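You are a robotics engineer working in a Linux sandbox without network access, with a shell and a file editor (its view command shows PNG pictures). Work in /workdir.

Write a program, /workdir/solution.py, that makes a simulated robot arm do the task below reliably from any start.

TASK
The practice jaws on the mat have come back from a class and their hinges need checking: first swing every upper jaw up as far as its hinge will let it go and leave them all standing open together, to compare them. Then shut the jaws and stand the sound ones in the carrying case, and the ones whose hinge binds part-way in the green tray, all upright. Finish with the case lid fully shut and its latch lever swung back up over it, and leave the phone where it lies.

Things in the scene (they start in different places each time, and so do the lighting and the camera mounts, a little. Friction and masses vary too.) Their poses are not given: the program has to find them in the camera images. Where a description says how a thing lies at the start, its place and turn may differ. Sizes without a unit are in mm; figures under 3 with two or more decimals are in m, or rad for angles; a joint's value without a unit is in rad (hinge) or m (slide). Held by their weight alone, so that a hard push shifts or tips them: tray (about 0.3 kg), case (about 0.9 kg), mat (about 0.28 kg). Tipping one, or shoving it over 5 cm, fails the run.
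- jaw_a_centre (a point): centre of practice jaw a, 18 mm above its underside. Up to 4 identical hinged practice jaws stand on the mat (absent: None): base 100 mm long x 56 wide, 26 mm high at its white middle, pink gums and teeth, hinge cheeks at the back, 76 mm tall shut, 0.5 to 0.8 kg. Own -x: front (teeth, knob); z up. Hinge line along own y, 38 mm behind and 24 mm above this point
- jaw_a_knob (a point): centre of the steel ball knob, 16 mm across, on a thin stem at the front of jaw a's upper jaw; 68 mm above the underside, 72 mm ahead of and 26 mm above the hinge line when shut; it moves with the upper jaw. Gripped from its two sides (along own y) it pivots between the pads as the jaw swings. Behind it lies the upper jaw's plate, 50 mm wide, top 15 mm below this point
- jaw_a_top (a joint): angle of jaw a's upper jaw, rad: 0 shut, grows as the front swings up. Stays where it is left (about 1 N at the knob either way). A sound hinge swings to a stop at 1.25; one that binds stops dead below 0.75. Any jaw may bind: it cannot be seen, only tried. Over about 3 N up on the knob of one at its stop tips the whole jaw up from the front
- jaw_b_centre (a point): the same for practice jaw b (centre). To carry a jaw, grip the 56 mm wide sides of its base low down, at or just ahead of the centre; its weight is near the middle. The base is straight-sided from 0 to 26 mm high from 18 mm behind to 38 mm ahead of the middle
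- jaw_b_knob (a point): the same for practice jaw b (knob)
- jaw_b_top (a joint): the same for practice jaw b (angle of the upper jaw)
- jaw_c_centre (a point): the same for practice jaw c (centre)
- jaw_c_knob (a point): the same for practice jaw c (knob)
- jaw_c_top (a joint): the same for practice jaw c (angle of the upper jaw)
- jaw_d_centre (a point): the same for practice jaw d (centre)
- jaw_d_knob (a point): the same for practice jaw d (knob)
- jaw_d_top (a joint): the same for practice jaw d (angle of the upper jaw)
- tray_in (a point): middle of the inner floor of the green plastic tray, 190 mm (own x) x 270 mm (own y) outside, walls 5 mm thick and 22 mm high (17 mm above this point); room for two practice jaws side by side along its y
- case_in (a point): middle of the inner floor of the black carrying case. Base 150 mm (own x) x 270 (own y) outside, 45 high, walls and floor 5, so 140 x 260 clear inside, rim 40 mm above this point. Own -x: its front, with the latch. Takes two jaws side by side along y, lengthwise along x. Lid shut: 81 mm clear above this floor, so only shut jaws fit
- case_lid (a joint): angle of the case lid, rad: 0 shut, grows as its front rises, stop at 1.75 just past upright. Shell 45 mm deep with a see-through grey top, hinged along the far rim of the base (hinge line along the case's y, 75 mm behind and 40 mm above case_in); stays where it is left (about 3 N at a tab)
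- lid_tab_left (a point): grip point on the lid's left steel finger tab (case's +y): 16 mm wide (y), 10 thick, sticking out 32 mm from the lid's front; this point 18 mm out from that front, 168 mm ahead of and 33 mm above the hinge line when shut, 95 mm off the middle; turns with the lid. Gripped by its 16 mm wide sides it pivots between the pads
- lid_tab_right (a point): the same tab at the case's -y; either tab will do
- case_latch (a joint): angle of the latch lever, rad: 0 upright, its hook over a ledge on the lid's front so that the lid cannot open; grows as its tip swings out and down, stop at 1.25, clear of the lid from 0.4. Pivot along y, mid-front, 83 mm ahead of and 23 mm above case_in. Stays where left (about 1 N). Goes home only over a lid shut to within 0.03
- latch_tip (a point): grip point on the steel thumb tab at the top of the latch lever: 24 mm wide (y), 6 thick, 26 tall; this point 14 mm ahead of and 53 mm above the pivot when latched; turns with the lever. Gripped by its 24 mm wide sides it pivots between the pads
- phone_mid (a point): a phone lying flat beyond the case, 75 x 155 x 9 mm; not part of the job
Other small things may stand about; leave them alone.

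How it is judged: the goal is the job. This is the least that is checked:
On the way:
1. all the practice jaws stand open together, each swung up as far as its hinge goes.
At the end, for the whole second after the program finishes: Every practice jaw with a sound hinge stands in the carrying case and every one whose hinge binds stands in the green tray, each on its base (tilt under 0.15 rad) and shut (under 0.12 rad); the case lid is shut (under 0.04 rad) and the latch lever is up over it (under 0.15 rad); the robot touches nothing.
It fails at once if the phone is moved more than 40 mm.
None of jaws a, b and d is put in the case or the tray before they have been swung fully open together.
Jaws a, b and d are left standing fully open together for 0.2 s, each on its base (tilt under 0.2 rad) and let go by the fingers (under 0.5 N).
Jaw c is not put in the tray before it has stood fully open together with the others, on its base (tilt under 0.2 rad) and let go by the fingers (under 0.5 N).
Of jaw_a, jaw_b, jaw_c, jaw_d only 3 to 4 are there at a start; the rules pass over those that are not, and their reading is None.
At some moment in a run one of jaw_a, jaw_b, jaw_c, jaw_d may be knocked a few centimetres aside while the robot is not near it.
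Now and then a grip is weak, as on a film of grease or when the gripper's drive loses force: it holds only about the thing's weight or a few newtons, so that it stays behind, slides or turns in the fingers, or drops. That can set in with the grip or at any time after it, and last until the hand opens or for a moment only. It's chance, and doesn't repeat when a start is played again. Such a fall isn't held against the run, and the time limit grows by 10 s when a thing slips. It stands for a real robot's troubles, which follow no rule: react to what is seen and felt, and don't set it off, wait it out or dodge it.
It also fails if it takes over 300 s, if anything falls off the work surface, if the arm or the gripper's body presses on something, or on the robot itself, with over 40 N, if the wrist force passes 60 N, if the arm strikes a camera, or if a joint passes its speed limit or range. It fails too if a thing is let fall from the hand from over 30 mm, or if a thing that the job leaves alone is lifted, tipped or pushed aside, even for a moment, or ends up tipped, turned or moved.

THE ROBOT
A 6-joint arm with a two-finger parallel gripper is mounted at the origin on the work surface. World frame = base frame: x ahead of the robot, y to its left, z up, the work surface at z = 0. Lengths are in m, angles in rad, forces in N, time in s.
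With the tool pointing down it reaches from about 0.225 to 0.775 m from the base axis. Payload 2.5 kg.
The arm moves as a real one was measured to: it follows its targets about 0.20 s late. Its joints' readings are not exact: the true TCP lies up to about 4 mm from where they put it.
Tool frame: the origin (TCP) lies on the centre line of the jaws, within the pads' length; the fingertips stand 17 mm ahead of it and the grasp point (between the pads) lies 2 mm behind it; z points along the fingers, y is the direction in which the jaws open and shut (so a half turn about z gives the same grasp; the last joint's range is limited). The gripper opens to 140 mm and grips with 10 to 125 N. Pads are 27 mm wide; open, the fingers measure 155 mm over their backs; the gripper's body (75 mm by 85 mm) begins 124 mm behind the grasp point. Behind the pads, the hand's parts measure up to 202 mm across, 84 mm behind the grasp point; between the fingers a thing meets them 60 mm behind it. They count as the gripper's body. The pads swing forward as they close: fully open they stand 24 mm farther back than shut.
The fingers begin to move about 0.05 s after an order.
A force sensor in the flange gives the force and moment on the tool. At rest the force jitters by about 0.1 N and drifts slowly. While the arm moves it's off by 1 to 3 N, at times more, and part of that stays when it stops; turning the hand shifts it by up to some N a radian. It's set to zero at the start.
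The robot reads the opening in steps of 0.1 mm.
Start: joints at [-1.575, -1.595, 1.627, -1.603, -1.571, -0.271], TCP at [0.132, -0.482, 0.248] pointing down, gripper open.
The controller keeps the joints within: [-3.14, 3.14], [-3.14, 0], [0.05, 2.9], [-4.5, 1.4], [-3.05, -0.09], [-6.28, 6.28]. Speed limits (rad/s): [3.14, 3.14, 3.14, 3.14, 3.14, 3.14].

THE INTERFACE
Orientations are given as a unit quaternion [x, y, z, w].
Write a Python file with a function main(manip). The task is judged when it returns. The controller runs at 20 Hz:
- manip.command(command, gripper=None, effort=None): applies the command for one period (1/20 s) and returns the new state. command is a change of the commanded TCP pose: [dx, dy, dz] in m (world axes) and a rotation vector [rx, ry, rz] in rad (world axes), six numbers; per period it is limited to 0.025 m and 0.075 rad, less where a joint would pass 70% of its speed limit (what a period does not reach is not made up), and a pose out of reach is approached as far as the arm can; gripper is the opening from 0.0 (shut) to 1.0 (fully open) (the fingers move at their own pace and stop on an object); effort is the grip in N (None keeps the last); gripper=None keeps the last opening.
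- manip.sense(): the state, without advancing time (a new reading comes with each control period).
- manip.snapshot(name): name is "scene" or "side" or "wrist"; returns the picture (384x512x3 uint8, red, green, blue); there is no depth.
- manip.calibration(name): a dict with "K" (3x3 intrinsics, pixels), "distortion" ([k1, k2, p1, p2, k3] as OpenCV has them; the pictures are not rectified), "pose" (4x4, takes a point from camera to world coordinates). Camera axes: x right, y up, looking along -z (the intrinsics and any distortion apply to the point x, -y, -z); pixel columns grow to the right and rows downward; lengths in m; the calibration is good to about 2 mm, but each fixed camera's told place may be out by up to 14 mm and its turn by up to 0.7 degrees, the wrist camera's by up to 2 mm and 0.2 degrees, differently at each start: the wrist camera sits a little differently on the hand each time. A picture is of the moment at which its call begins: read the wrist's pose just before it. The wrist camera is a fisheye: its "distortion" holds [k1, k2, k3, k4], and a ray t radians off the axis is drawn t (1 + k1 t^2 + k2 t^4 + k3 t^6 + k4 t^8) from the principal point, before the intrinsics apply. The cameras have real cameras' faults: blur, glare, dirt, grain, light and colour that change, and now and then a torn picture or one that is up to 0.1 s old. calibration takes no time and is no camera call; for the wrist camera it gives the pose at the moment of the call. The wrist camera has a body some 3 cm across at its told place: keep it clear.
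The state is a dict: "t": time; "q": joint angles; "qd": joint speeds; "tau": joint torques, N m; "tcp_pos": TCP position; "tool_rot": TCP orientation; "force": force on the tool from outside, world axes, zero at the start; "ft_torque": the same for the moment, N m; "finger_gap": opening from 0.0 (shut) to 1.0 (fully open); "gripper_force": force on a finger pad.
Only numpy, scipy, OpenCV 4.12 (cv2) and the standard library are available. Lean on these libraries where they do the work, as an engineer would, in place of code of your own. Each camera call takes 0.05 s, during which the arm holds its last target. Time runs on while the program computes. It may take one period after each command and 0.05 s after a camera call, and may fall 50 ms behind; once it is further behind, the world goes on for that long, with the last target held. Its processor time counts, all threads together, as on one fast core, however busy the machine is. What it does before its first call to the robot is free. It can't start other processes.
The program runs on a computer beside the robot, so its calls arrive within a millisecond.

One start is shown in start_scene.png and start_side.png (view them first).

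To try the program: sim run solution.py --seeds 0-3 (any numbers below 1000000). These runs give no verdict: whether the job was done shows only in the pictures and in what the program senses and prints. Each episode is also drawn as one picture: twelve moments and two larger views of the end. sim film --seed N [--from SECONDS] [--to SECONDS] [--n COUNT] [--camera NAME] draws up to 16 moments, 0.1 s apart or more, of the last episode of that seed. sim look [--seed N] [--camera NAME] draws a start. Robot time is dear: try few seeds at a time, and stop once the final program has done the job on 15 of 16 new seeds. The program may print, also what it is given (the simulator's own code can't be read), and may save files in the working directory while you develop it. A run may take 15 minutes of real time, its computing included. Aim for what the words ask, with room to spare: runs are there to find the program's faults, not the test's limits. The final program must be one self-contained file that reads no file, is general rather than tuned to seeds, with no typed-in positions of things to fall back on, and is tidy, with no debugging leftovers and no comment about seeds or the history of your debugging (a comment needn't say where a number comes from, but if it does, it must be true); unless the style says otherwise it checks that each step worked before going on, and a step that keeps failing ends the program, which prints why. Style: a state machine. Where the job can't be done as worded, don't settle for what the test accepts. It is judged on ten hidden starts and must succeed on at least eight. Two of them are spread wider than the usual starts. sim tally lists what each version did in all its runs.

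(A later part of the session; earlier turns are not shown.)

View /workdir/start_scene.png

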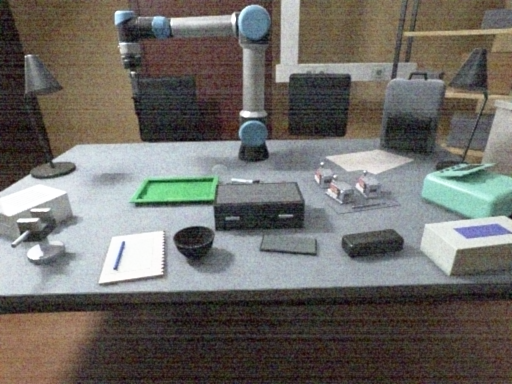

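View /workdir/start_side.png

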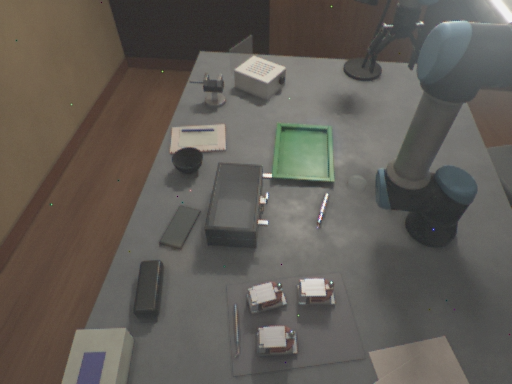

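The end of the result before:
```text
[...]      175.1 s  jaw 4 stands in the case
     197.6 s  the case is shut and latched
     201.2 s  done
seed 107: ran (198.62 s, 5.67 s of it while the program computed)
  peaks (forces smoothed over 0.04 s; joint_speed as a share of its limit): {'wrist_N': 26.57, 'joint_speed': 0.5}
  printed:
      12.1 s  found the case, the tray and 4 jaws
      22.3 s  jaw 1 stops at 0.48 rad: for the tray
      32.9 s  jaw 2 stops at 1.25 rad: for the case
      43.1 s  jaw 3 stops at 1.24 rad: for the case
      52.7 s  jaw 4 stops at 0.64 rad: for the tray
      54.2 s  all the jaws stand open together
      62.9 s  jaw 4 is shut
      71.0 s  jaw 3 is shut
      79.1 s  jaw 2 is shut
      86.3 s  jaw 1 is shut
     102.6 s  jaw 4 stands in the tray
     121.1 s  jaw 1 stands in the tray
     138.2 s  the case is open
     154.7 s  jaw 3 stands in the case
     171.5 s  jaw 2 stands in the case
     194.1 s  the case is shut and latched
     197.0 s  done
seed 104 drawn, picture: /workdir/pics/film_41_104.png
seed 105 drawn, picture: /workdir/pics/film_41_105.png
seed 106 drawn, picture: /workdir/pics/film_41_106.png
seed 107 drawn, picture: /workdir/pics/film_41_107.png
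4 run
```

```bash
cd /workdir && cat > dev/ends.py <<'E'
import cv2,sys,numpy as np
ims=[cv2.imread(p) for p in sys.argv[1:]]
rows=[np.hstack([cv2.resize(i[:225,900:1200],(600,450)),i[675:]]) for i in ims]
cv2.imwrite('/tmp/a.png',np.vstack(rows))
E
python dev/ends.py pics/film_41_10[4-7].png
```

View /tmp/a.png

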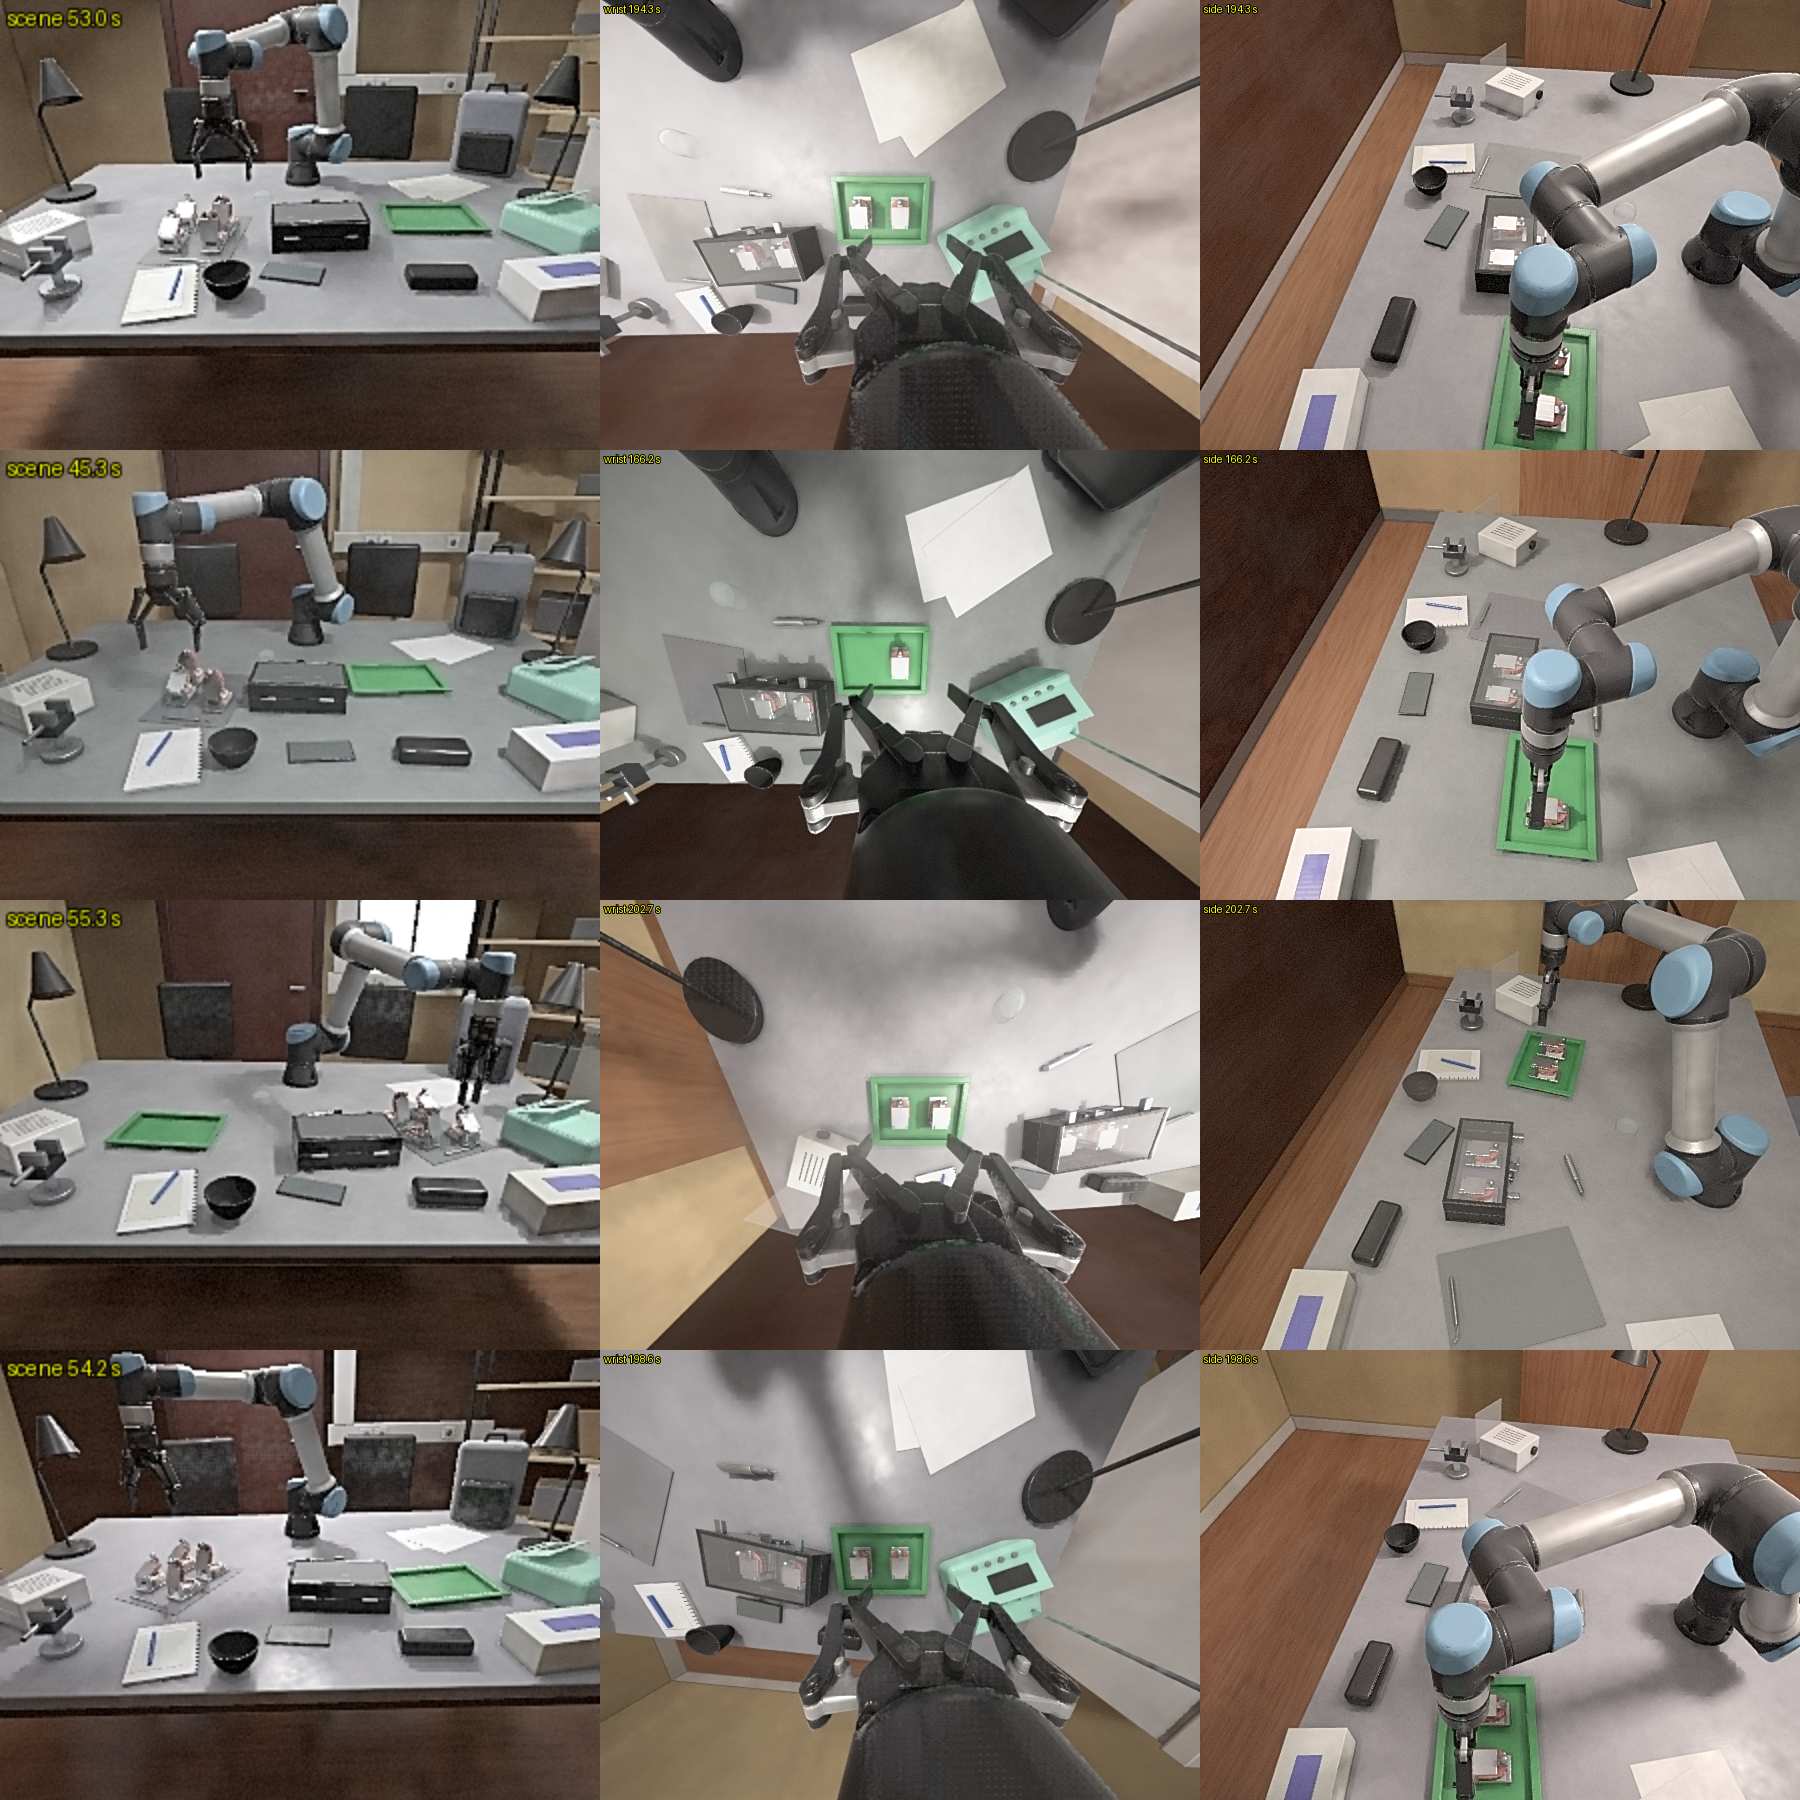

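```bash
cd /workdir && sim run solution.py --seeds 108-111; python dev/ends.py $(ls -t pics/film_*_10[89].png pics/film_*_11[01].png | sort -t_ -k3); sim film --seed 103 --from 28 --to 43 --n 16 --camera side
```

View /tmp/a.png

```text
seed 108: ran (160.5 s, 5.4 s of it while the program computed)
  peaks (forces smoothed over 0.04 s; joint_speed as a share of its limit): {'wrist_N': 25.09, 'joint_speed': 0.5}
  printed:
      12.4 s  found the case, the tray and 3 jaws
      23.5 s  jaw 1 stops at 1.25 rad: for the case
      32.9 s  jaw 2 stops at 0.40 rad: for the tray
      42.7 s  jaw 3 stops at 0.62 rad: for the tray
      44.2 s  all the jaws stand open together
      52.2 s  jaw 3 is shut
      59.8 s  jaw 2 is shut
      68.0 s  jaw 1 is shut
      83.4 s  jaw 2 stands in the tray
     101.7 s  jaw 3 stands in the tray
     118.8 s  the case is open
     134.7 s  jaw 1 stands in the case
     155.7 s  the case is shut and latched
     159.0 s  done
seed 109: ran (187.71 s, 5.96 s of it while the program computed)
  peaks (forces smoothed over 0.04 s; joint_speed as a share of its limit): {'wrist_N': 23.1, 'joint_speed': 0.5}
  printed:
      10.1 s  found the case, the tray and 4 jaws
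      20.9 s  jaw 1 stops at 1.24 rad: for the case
      31.2 s  jaw 2 stops at 1.24 rad: for the case
      40.8 s  jaw 3 stops at 0.62 rad: for the tray
      50.2 s  jaw 4 stops at 0.45 rad: for the tray
      51.7 s  all the jaws stand open together
      59.2 s  jaw 4 is shut
      66.7 s  jaw 3 is shut
      74.9 s  jaw 2 is shut
      82.9 s  jaw 1 is shut
      97.8 s  jaw 4 stands in the tray
     113.8 s  jaw 3 stands in the tray
     130.9 s  the case is open
     145.6 s  jaw 2 stands in the case
     160.5 s  jaw 1 stands in the case
     183.1 s  the case is shut and latched
     186.2 s  done
seed 110: ran (155.43 s, 4.63 s of it while the program computed)
  peaks (forces smoothed over 0.04 s; joint_speed as a share of its limit): {'wrist_N': 25.05, 'joint_speed': 0.5}
  printed:
       9.9 s  found the case, the tray and 3 jaws
      20.4 s  jaw 1 stops at 1.25 rad: for the case
      30.6 s  jaw 2 stops at 1.25 rad: for the case
      40.0 s  jaw 3 stops at 0.41 rad: for the tray
      41.4 s  all the jaws stand open together
      49.1 s  jaw 3 is shut
      57.2 s  jaw 2 is shut
      65.6 s  jaw 1 is shut
      82.5 s  jaw 3 stands in the tray
     100.3 s  the case is open
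     114.7 s  jaw 1 stands in the case
     129.1 s  jaw 2 stands in the case
     151.5 s  the case is shut and latched
     153.8 s  done
seed 111: ran (159.92 s, 5.22 s of it while the program computed)
  peaks (forces smoothed over 0.04 s; joint_speed as a share of its limit): {'wrist_N': 24.24, 'joint_speed': 0.5}
  printed:
      12.1 s  found the case, the tray and 3 jaws
      22.8 s  jaw 1 stops at 1.25 rad: for the case
      33.6 s  jaw 2 stops at 0.63 rad: for the tray
      43.1 s  jaw 3 stops at 0.44 rad: for the tray
      44.5 s  all the jaws stand open together
      52.3 s  jaw 3 is shut
      59.7 s  jaw 2 is shut
      67.9 s  jaw 1 is shut
      83.7 s  jaw 2 stands in the tray
     101.6 s  jaw 3 stands in the tray
     119.0 s  the case is open
     133.9 s  jaw 1 stands in the case
     154.8 s  the case is shut and latched
     158.3 s  done
seed 108 drawn, picture: /workdir/pics/film_45_108.png
seed 109 drawn, picture: /workdir/pics/film_45_109.png
seed 110 drawn, picture: /workdir/pics/film_45_110.png
seed 111 drawn, picture: /workdir/pics/film_45_111.png
4 run
picture: /workdir/pics/part_2_103.png
```

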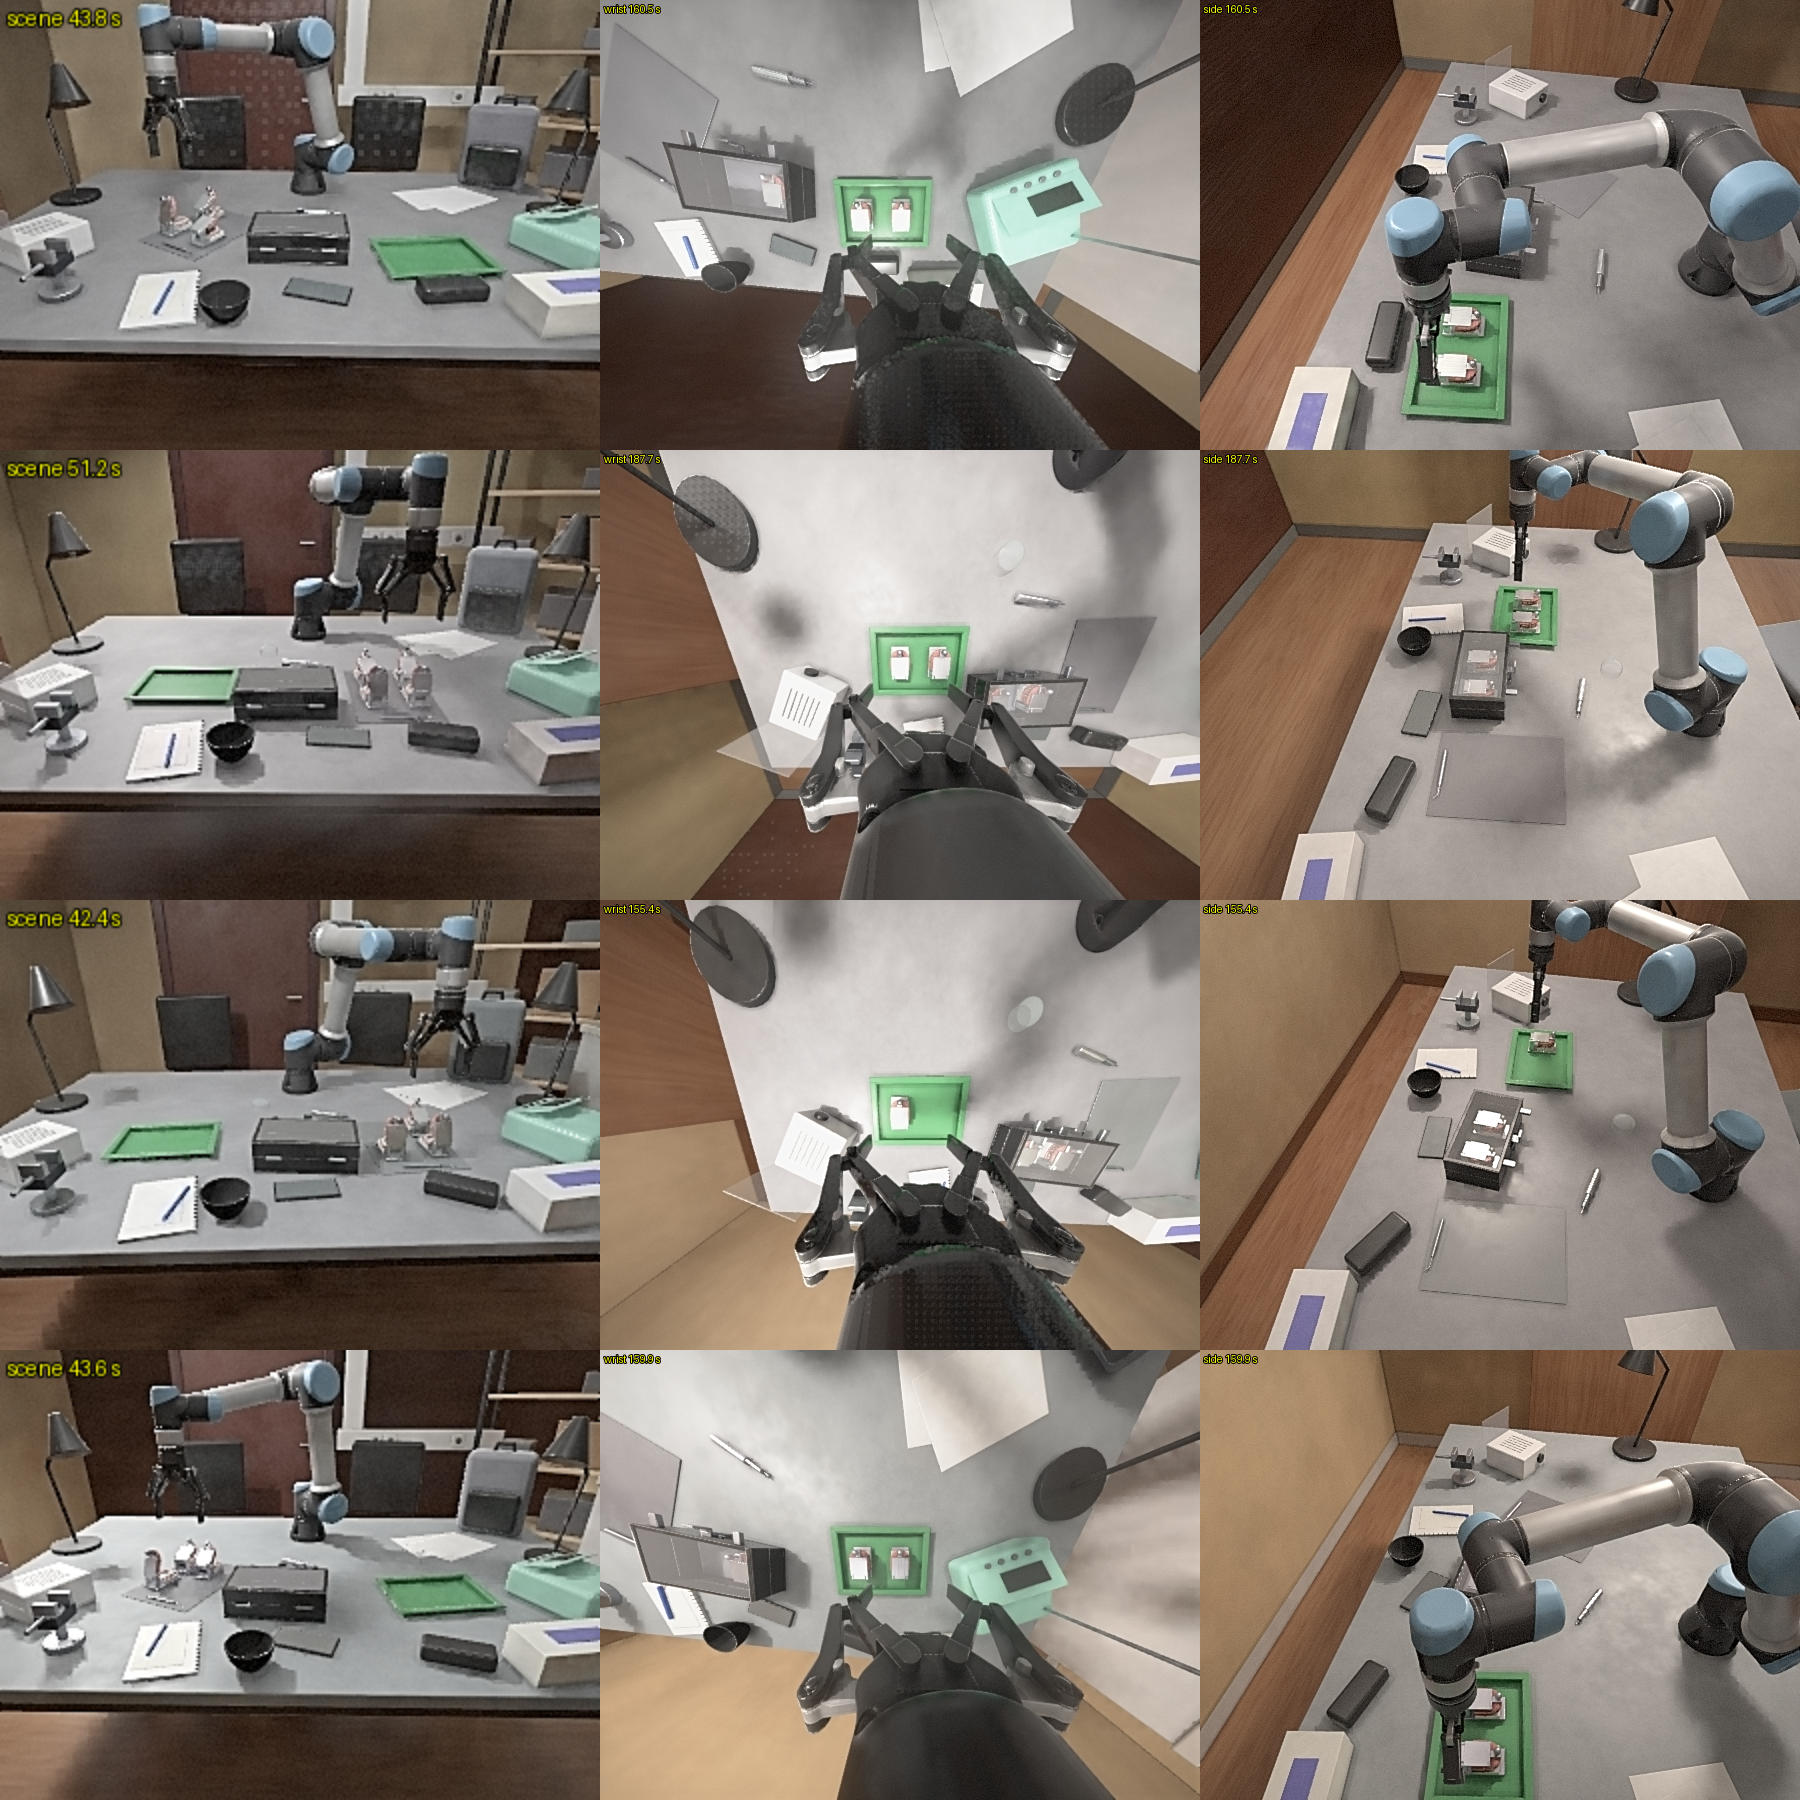

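View /workdir/pics/part_2_103.png

```bash
cd /workdir && sim run solution.py --seeds 112-115; python dev/ends.py pics/film_*_11[2-5].png
```

View /tmp/a.png

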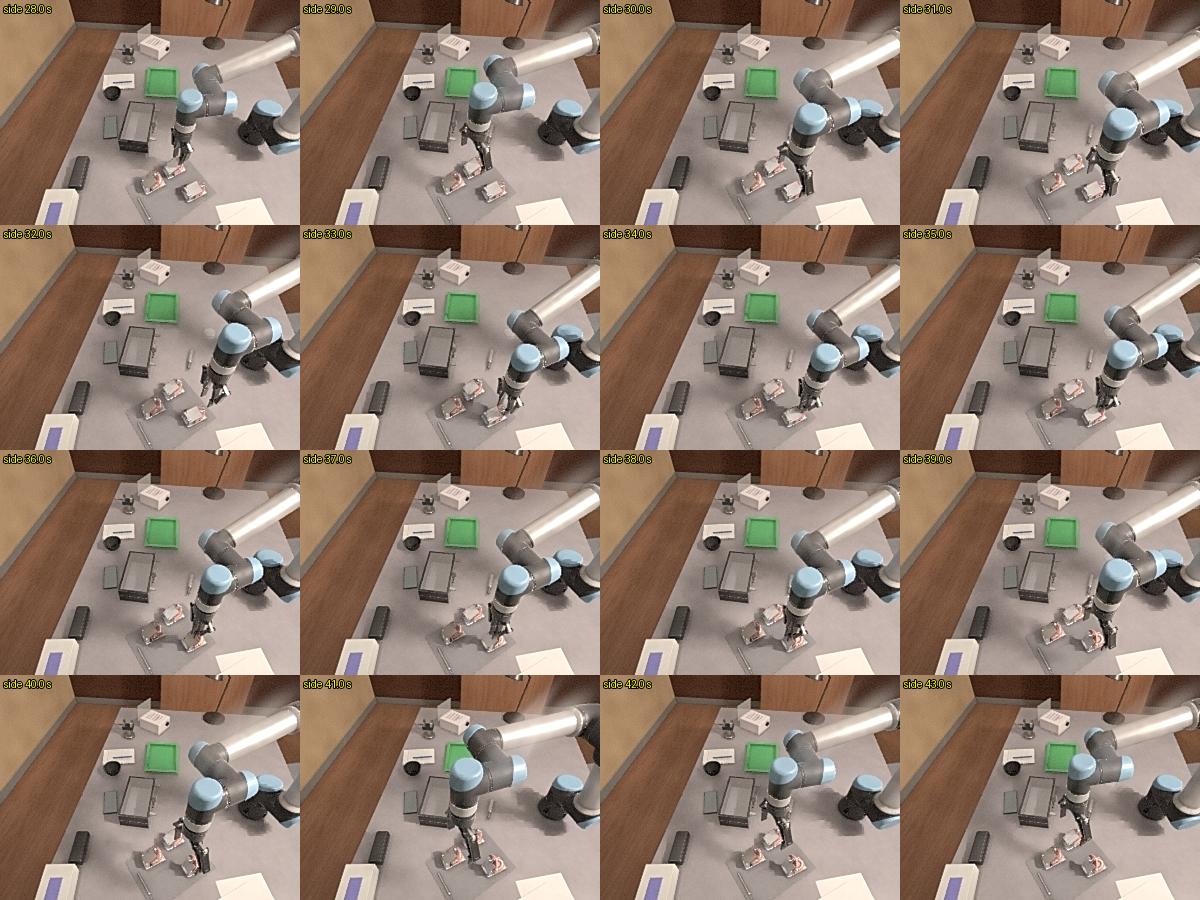

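```text
seed 112: ran (157.55 s, 4.65 s of it while the program computed)
  peaks (forces smoothed over 0.04 s; joint_speed as a share of its limit): {'wrist_N': 26.25, 'joint_speed': 0.5}
  printed:
      11.6 s  found the case, the tray and 3 jaws
      21.7 s  jaw 1 stops at 0.63 rad: for the tray
      32.1 s  jaw 2 stops at 1.25 rad: for the case
      42.5 s  jaw 3 stops at 1.25 rad: for the case
      44.0 s  all the jaws stand open together
      52.5 s  jaw 3 is shut
      60.6 s  jaw 2 is shut
      68.1 s  jaw 1 is shut
      82.6 s  jaw 1 stands in the tray
      99.9 s  the case is open
     115.3 s  jaw 3 stands in the case
     131.3 s  jaw 2 stands in the case
     153.9 s  the case is shut and latched
     156.0 s  done
seed 113: ran (157.68 s, 5.18 s of it while the program computed)
  peaks (forces smoothed over 0.04 s; joint_speed as a share of its limit): {'wrist_N': 26.78, 'joint_speed': 0.5}
  printed:
      11.6 s  found the case, the tray and 3 jaws
      21.6 s  jaw 1 stops at 0.48 rad: for the tray
      31.9 s  jaw 2 stops at 1.25 rad: for the case
      41.5 s  jaw 3 stops at 0.62 rad: for the tray
      42.9 s  all the jaws stand open together
      50.8 s  jaw 3 is shut
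      59.0 s  jaw 2 is shut
      66.1 s  jaw 1 is shut
      80.5 s  jaw 1 stands in the tray
      98.6 s  jaw 3 stands in the tray
     116.0 s  the case is open
     131.7 s  jaw 2 stands in the case
     152.8 s  the case is shut and latched
     156.0 s  done
seed 114: ran (206.42 s, 7.97 s of it while the program computed)
  peaks (forces smoothed over 0.04 s; joint_speed as a share of its limit): {'wrist_N': 25.85, 'joint_speed': 0.5}
  printed:
      10.4 s  found the case, the tray and 4 jaws
      20.8 s  jaw 1 stops at 1.24 rad: for the case
      30.5 s  jaw 2 stops at 0.64 rad: for the tray
      40.0 s  jaw 3 stops at 0.40 rad: for the tray
      50.6 s  jaw 4 stops at 1.25 rad: for the case
      52.0 s  all the jaws stand open together
      60.7 s  jaw 4 is shut
      68.2 s  jaw 3 is shut
      75.8 s  jaw 2 is shut
      84.0 s  jaw 1 is shut
      89.4 s  fetch: jaw 3 did not come up squarely with the hand
     115.3 s  jaw 3 stands in the tray
     132.7 s  jaw 2 stands in the tray
     149.8 s  the case is open
     164.2 s  jaw 1 stands in the case
     179.2 s  jaw 4 stands in the case
     201.8 s  the case is shut and latched
     204.9 s  done
seed 115: ran (214.22 s, 10.47 s of it while the program computed)
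  peaks (forces smoothed over 0.04 s; joint_speed as a share of its limit): {'wrist_N': 26.71, 'joint_speed': 0.5}
  printed:
      10.9 s  found the case, the tray and 4 jaws
      21.4 s  jaw 1 stops at 0.59 rad: for the tray
      31.5 s  jaw 2 stops at 1.24 rad: for the case
      41.1 s  jaw 3 stops at 0.41 rad: for the tray
      51.6 s  jaw 4 stops at 1.25 rad: for the case
      55.5 s  jaw 2 has been disturbed
      62.4 s  jaw 2 stops at 1.25 rad: for the case
      63.7 s  all the jaws stand open together
      72.4 s  jaw 4 is shut
      79.9 s  jaw 3 is shut
      87.9 s  jaw 2 is shut
      95.5 s  jaw 1 is shut
     101.2 s  stow: the jaw slipped in the fingers
     121.9 s  jaw 1 stands in the tray
     138.6 s  jaw 3 stands in the tray
     155.8 s  the case is open
     171.6 s  jaw 4 stands in the case
     186.9 s  jaw 2 stands in the case
     209.6 s  the case is shut and latched
     212.7 s  done
seed 112 drawn, picture: /workdir/pics/film_49_112.png
seed 113 drawn, picture: /workdir/pics/film_49_113.png
seed 114 drawn, picture: /workdir/pics/film_49_114.png
seed 115 drawn, picture: /workdir/pics/film_49_115.png
4 run
```

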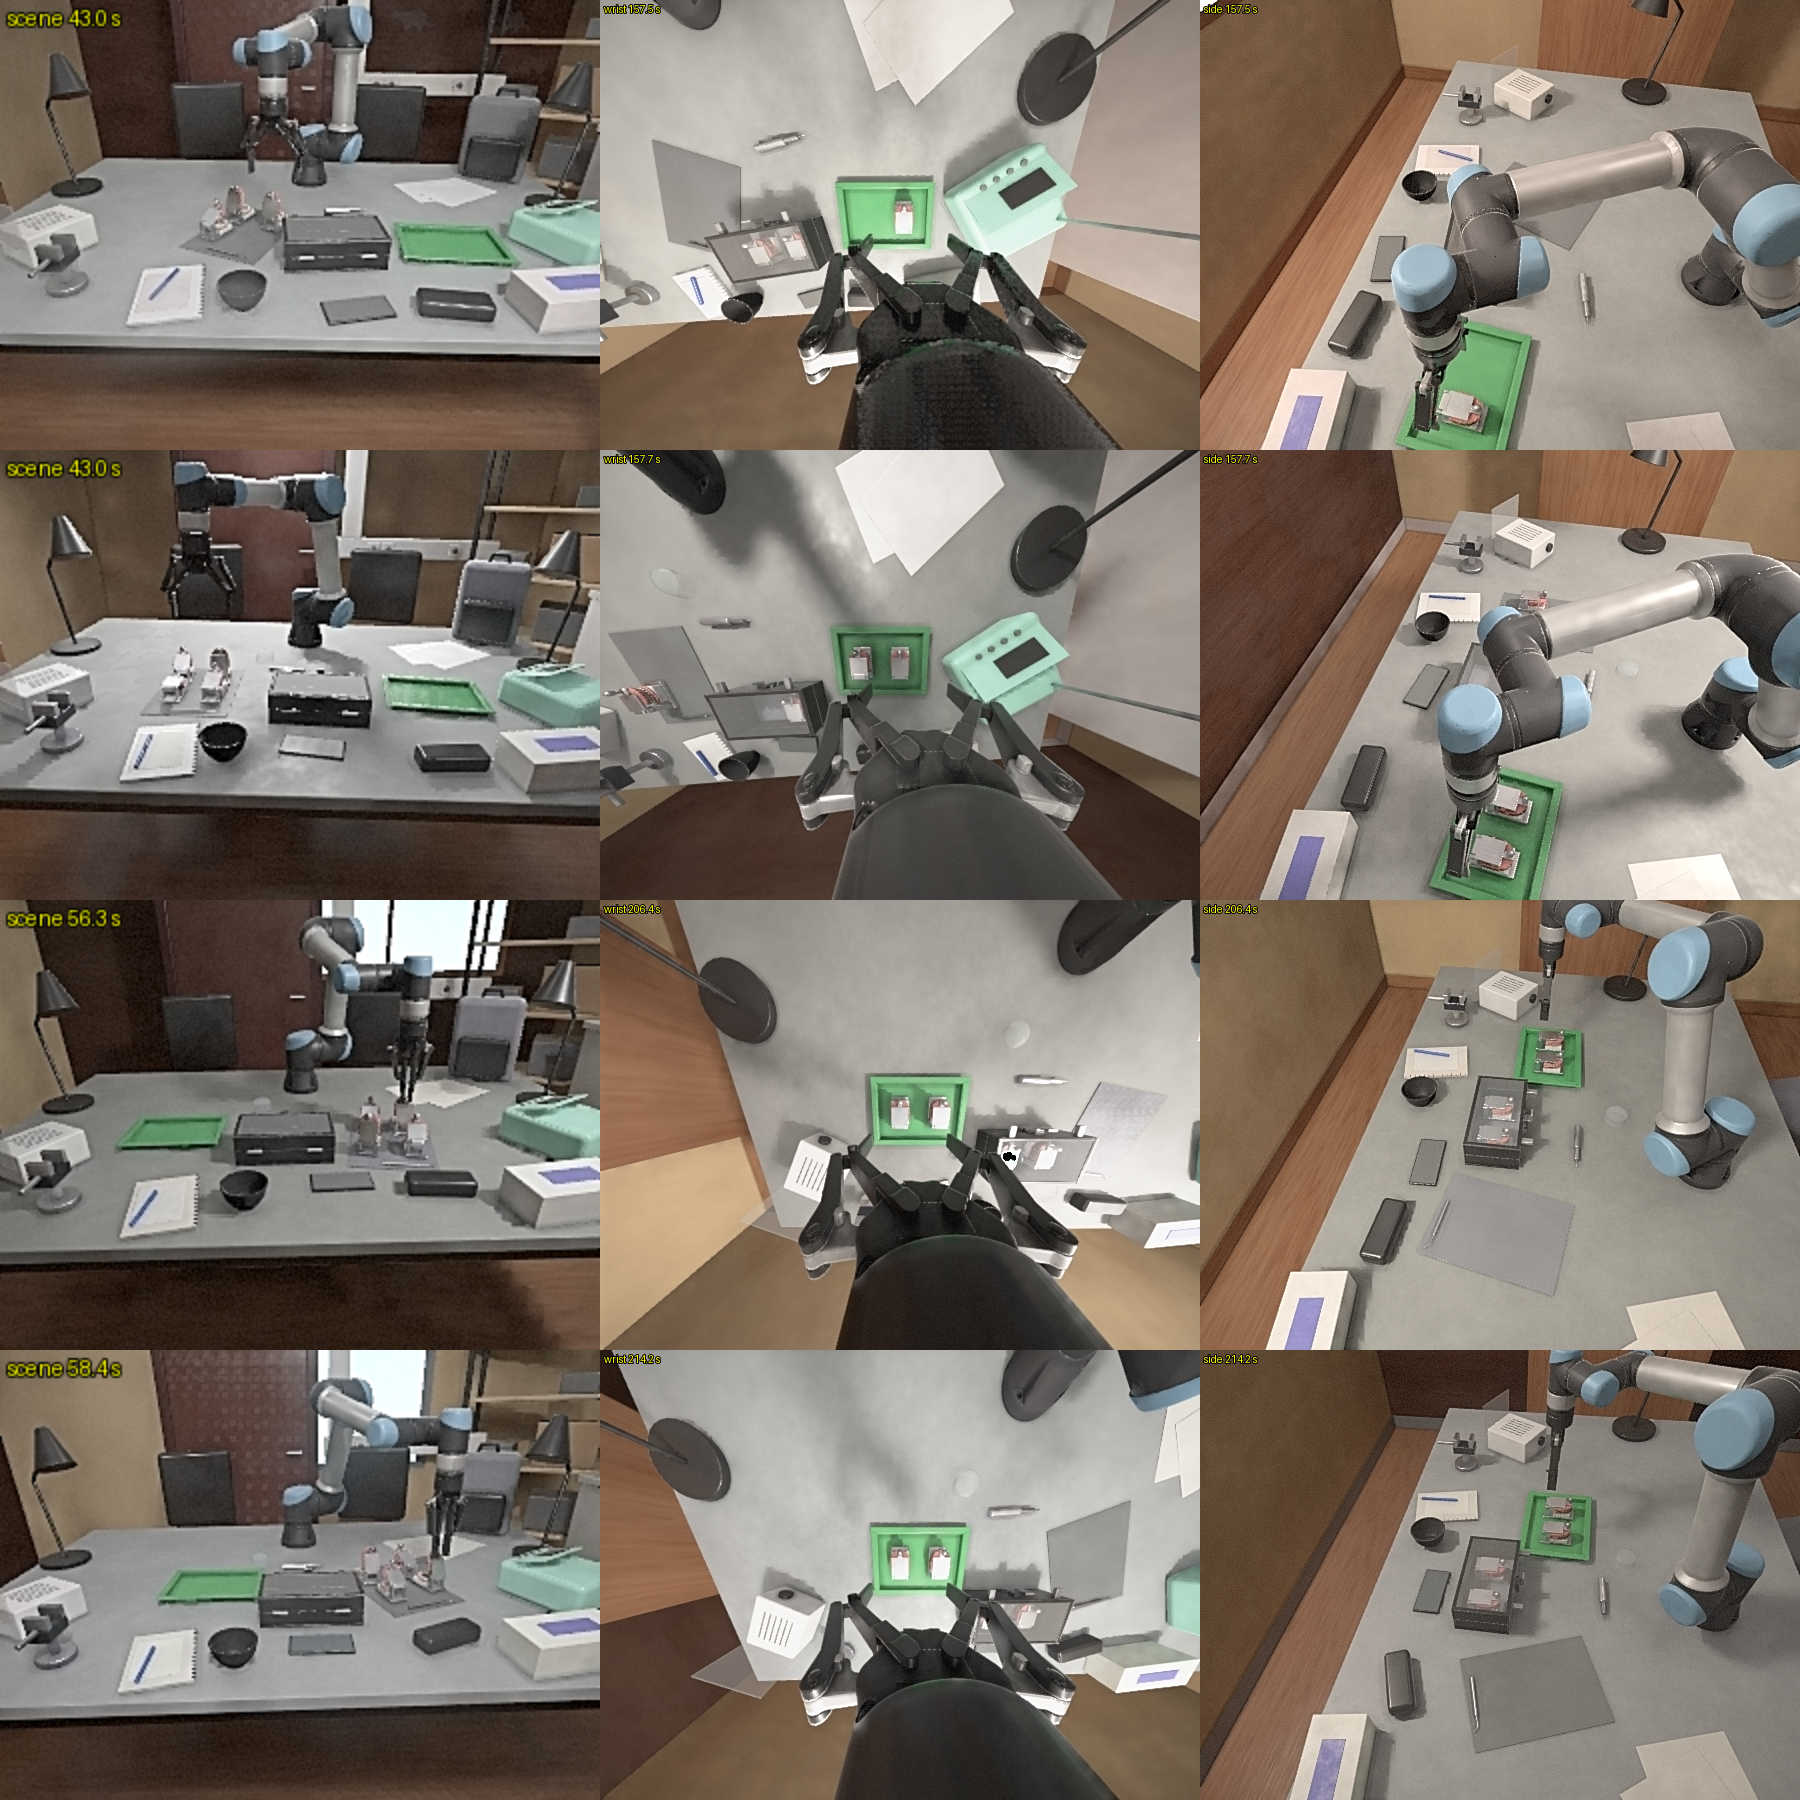

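```bash
cd /workdir && python - <<'E'
import cv2,glob,numpy as np
rows=[]
for s in (101,102,103,105,108,110,111,112,113):
    p=[f for f in sorted(glob.glob(f'pics/film_*_{s}.png')) if 'film_37' not in f][-1]
    i=cv2.imread(p)
    a=cv2.resize(i[80:170,30:270],None,fx=2.5,fy=2.5,interpolation=cv2.INTER_CUBIC)
    b=cv2.resize(i[530:620,930:1170],None,fx=2.5,fy=2.5,interpolation=cv2.INTER_CUBIC)
    c=np.vstack([a,b]); cv2.putText(c,str(s),(5,25),0,0.9,(0,255,255),2); rows.append(c)
cv2.imwrite('/tmp/a.png',np.vstack([np.hstack(rows[k:k+3]) for k in (0,3,6)]))
E
sim film --seed 115 --from 99.5 --to 104 --n 16 --camera side; sim film --seed 114 --from 87.5 --to 93 --n 12 --camera side; sim film --seed 113 --from 3 --to 12 --n 12 --camera wrist
```

View /tmp/a.png

```text
picture: /workdir/pics/part_3_115.png
picture: /workdir/pics/part_4_114.png
picture: /workdir/pics/part_5_113.png
```

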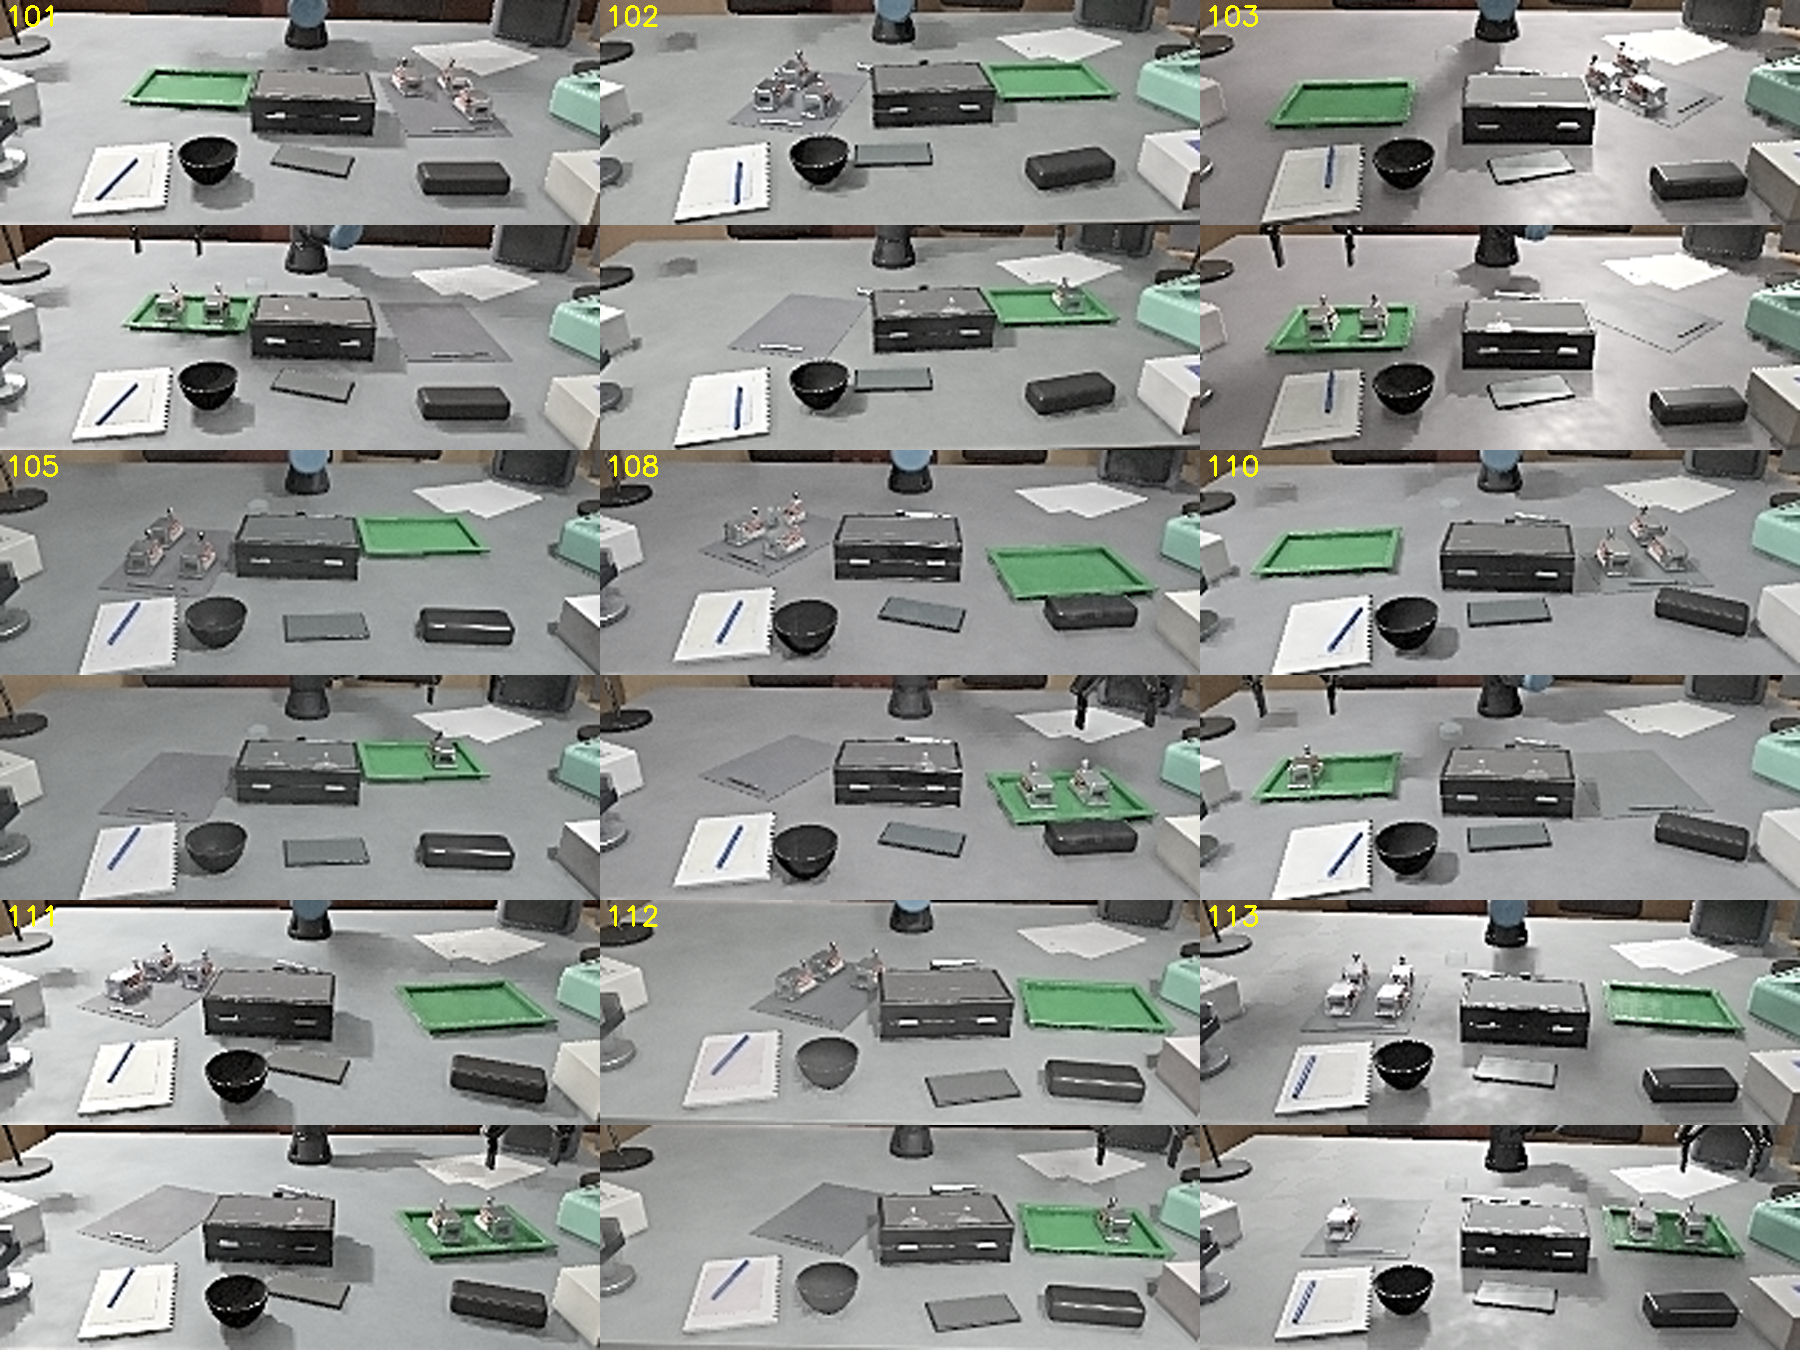

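View /workdir/pics/part_5_113.png

View /workdir/pics/part_3_115.png

View /workdir/pics/part_4_114.png

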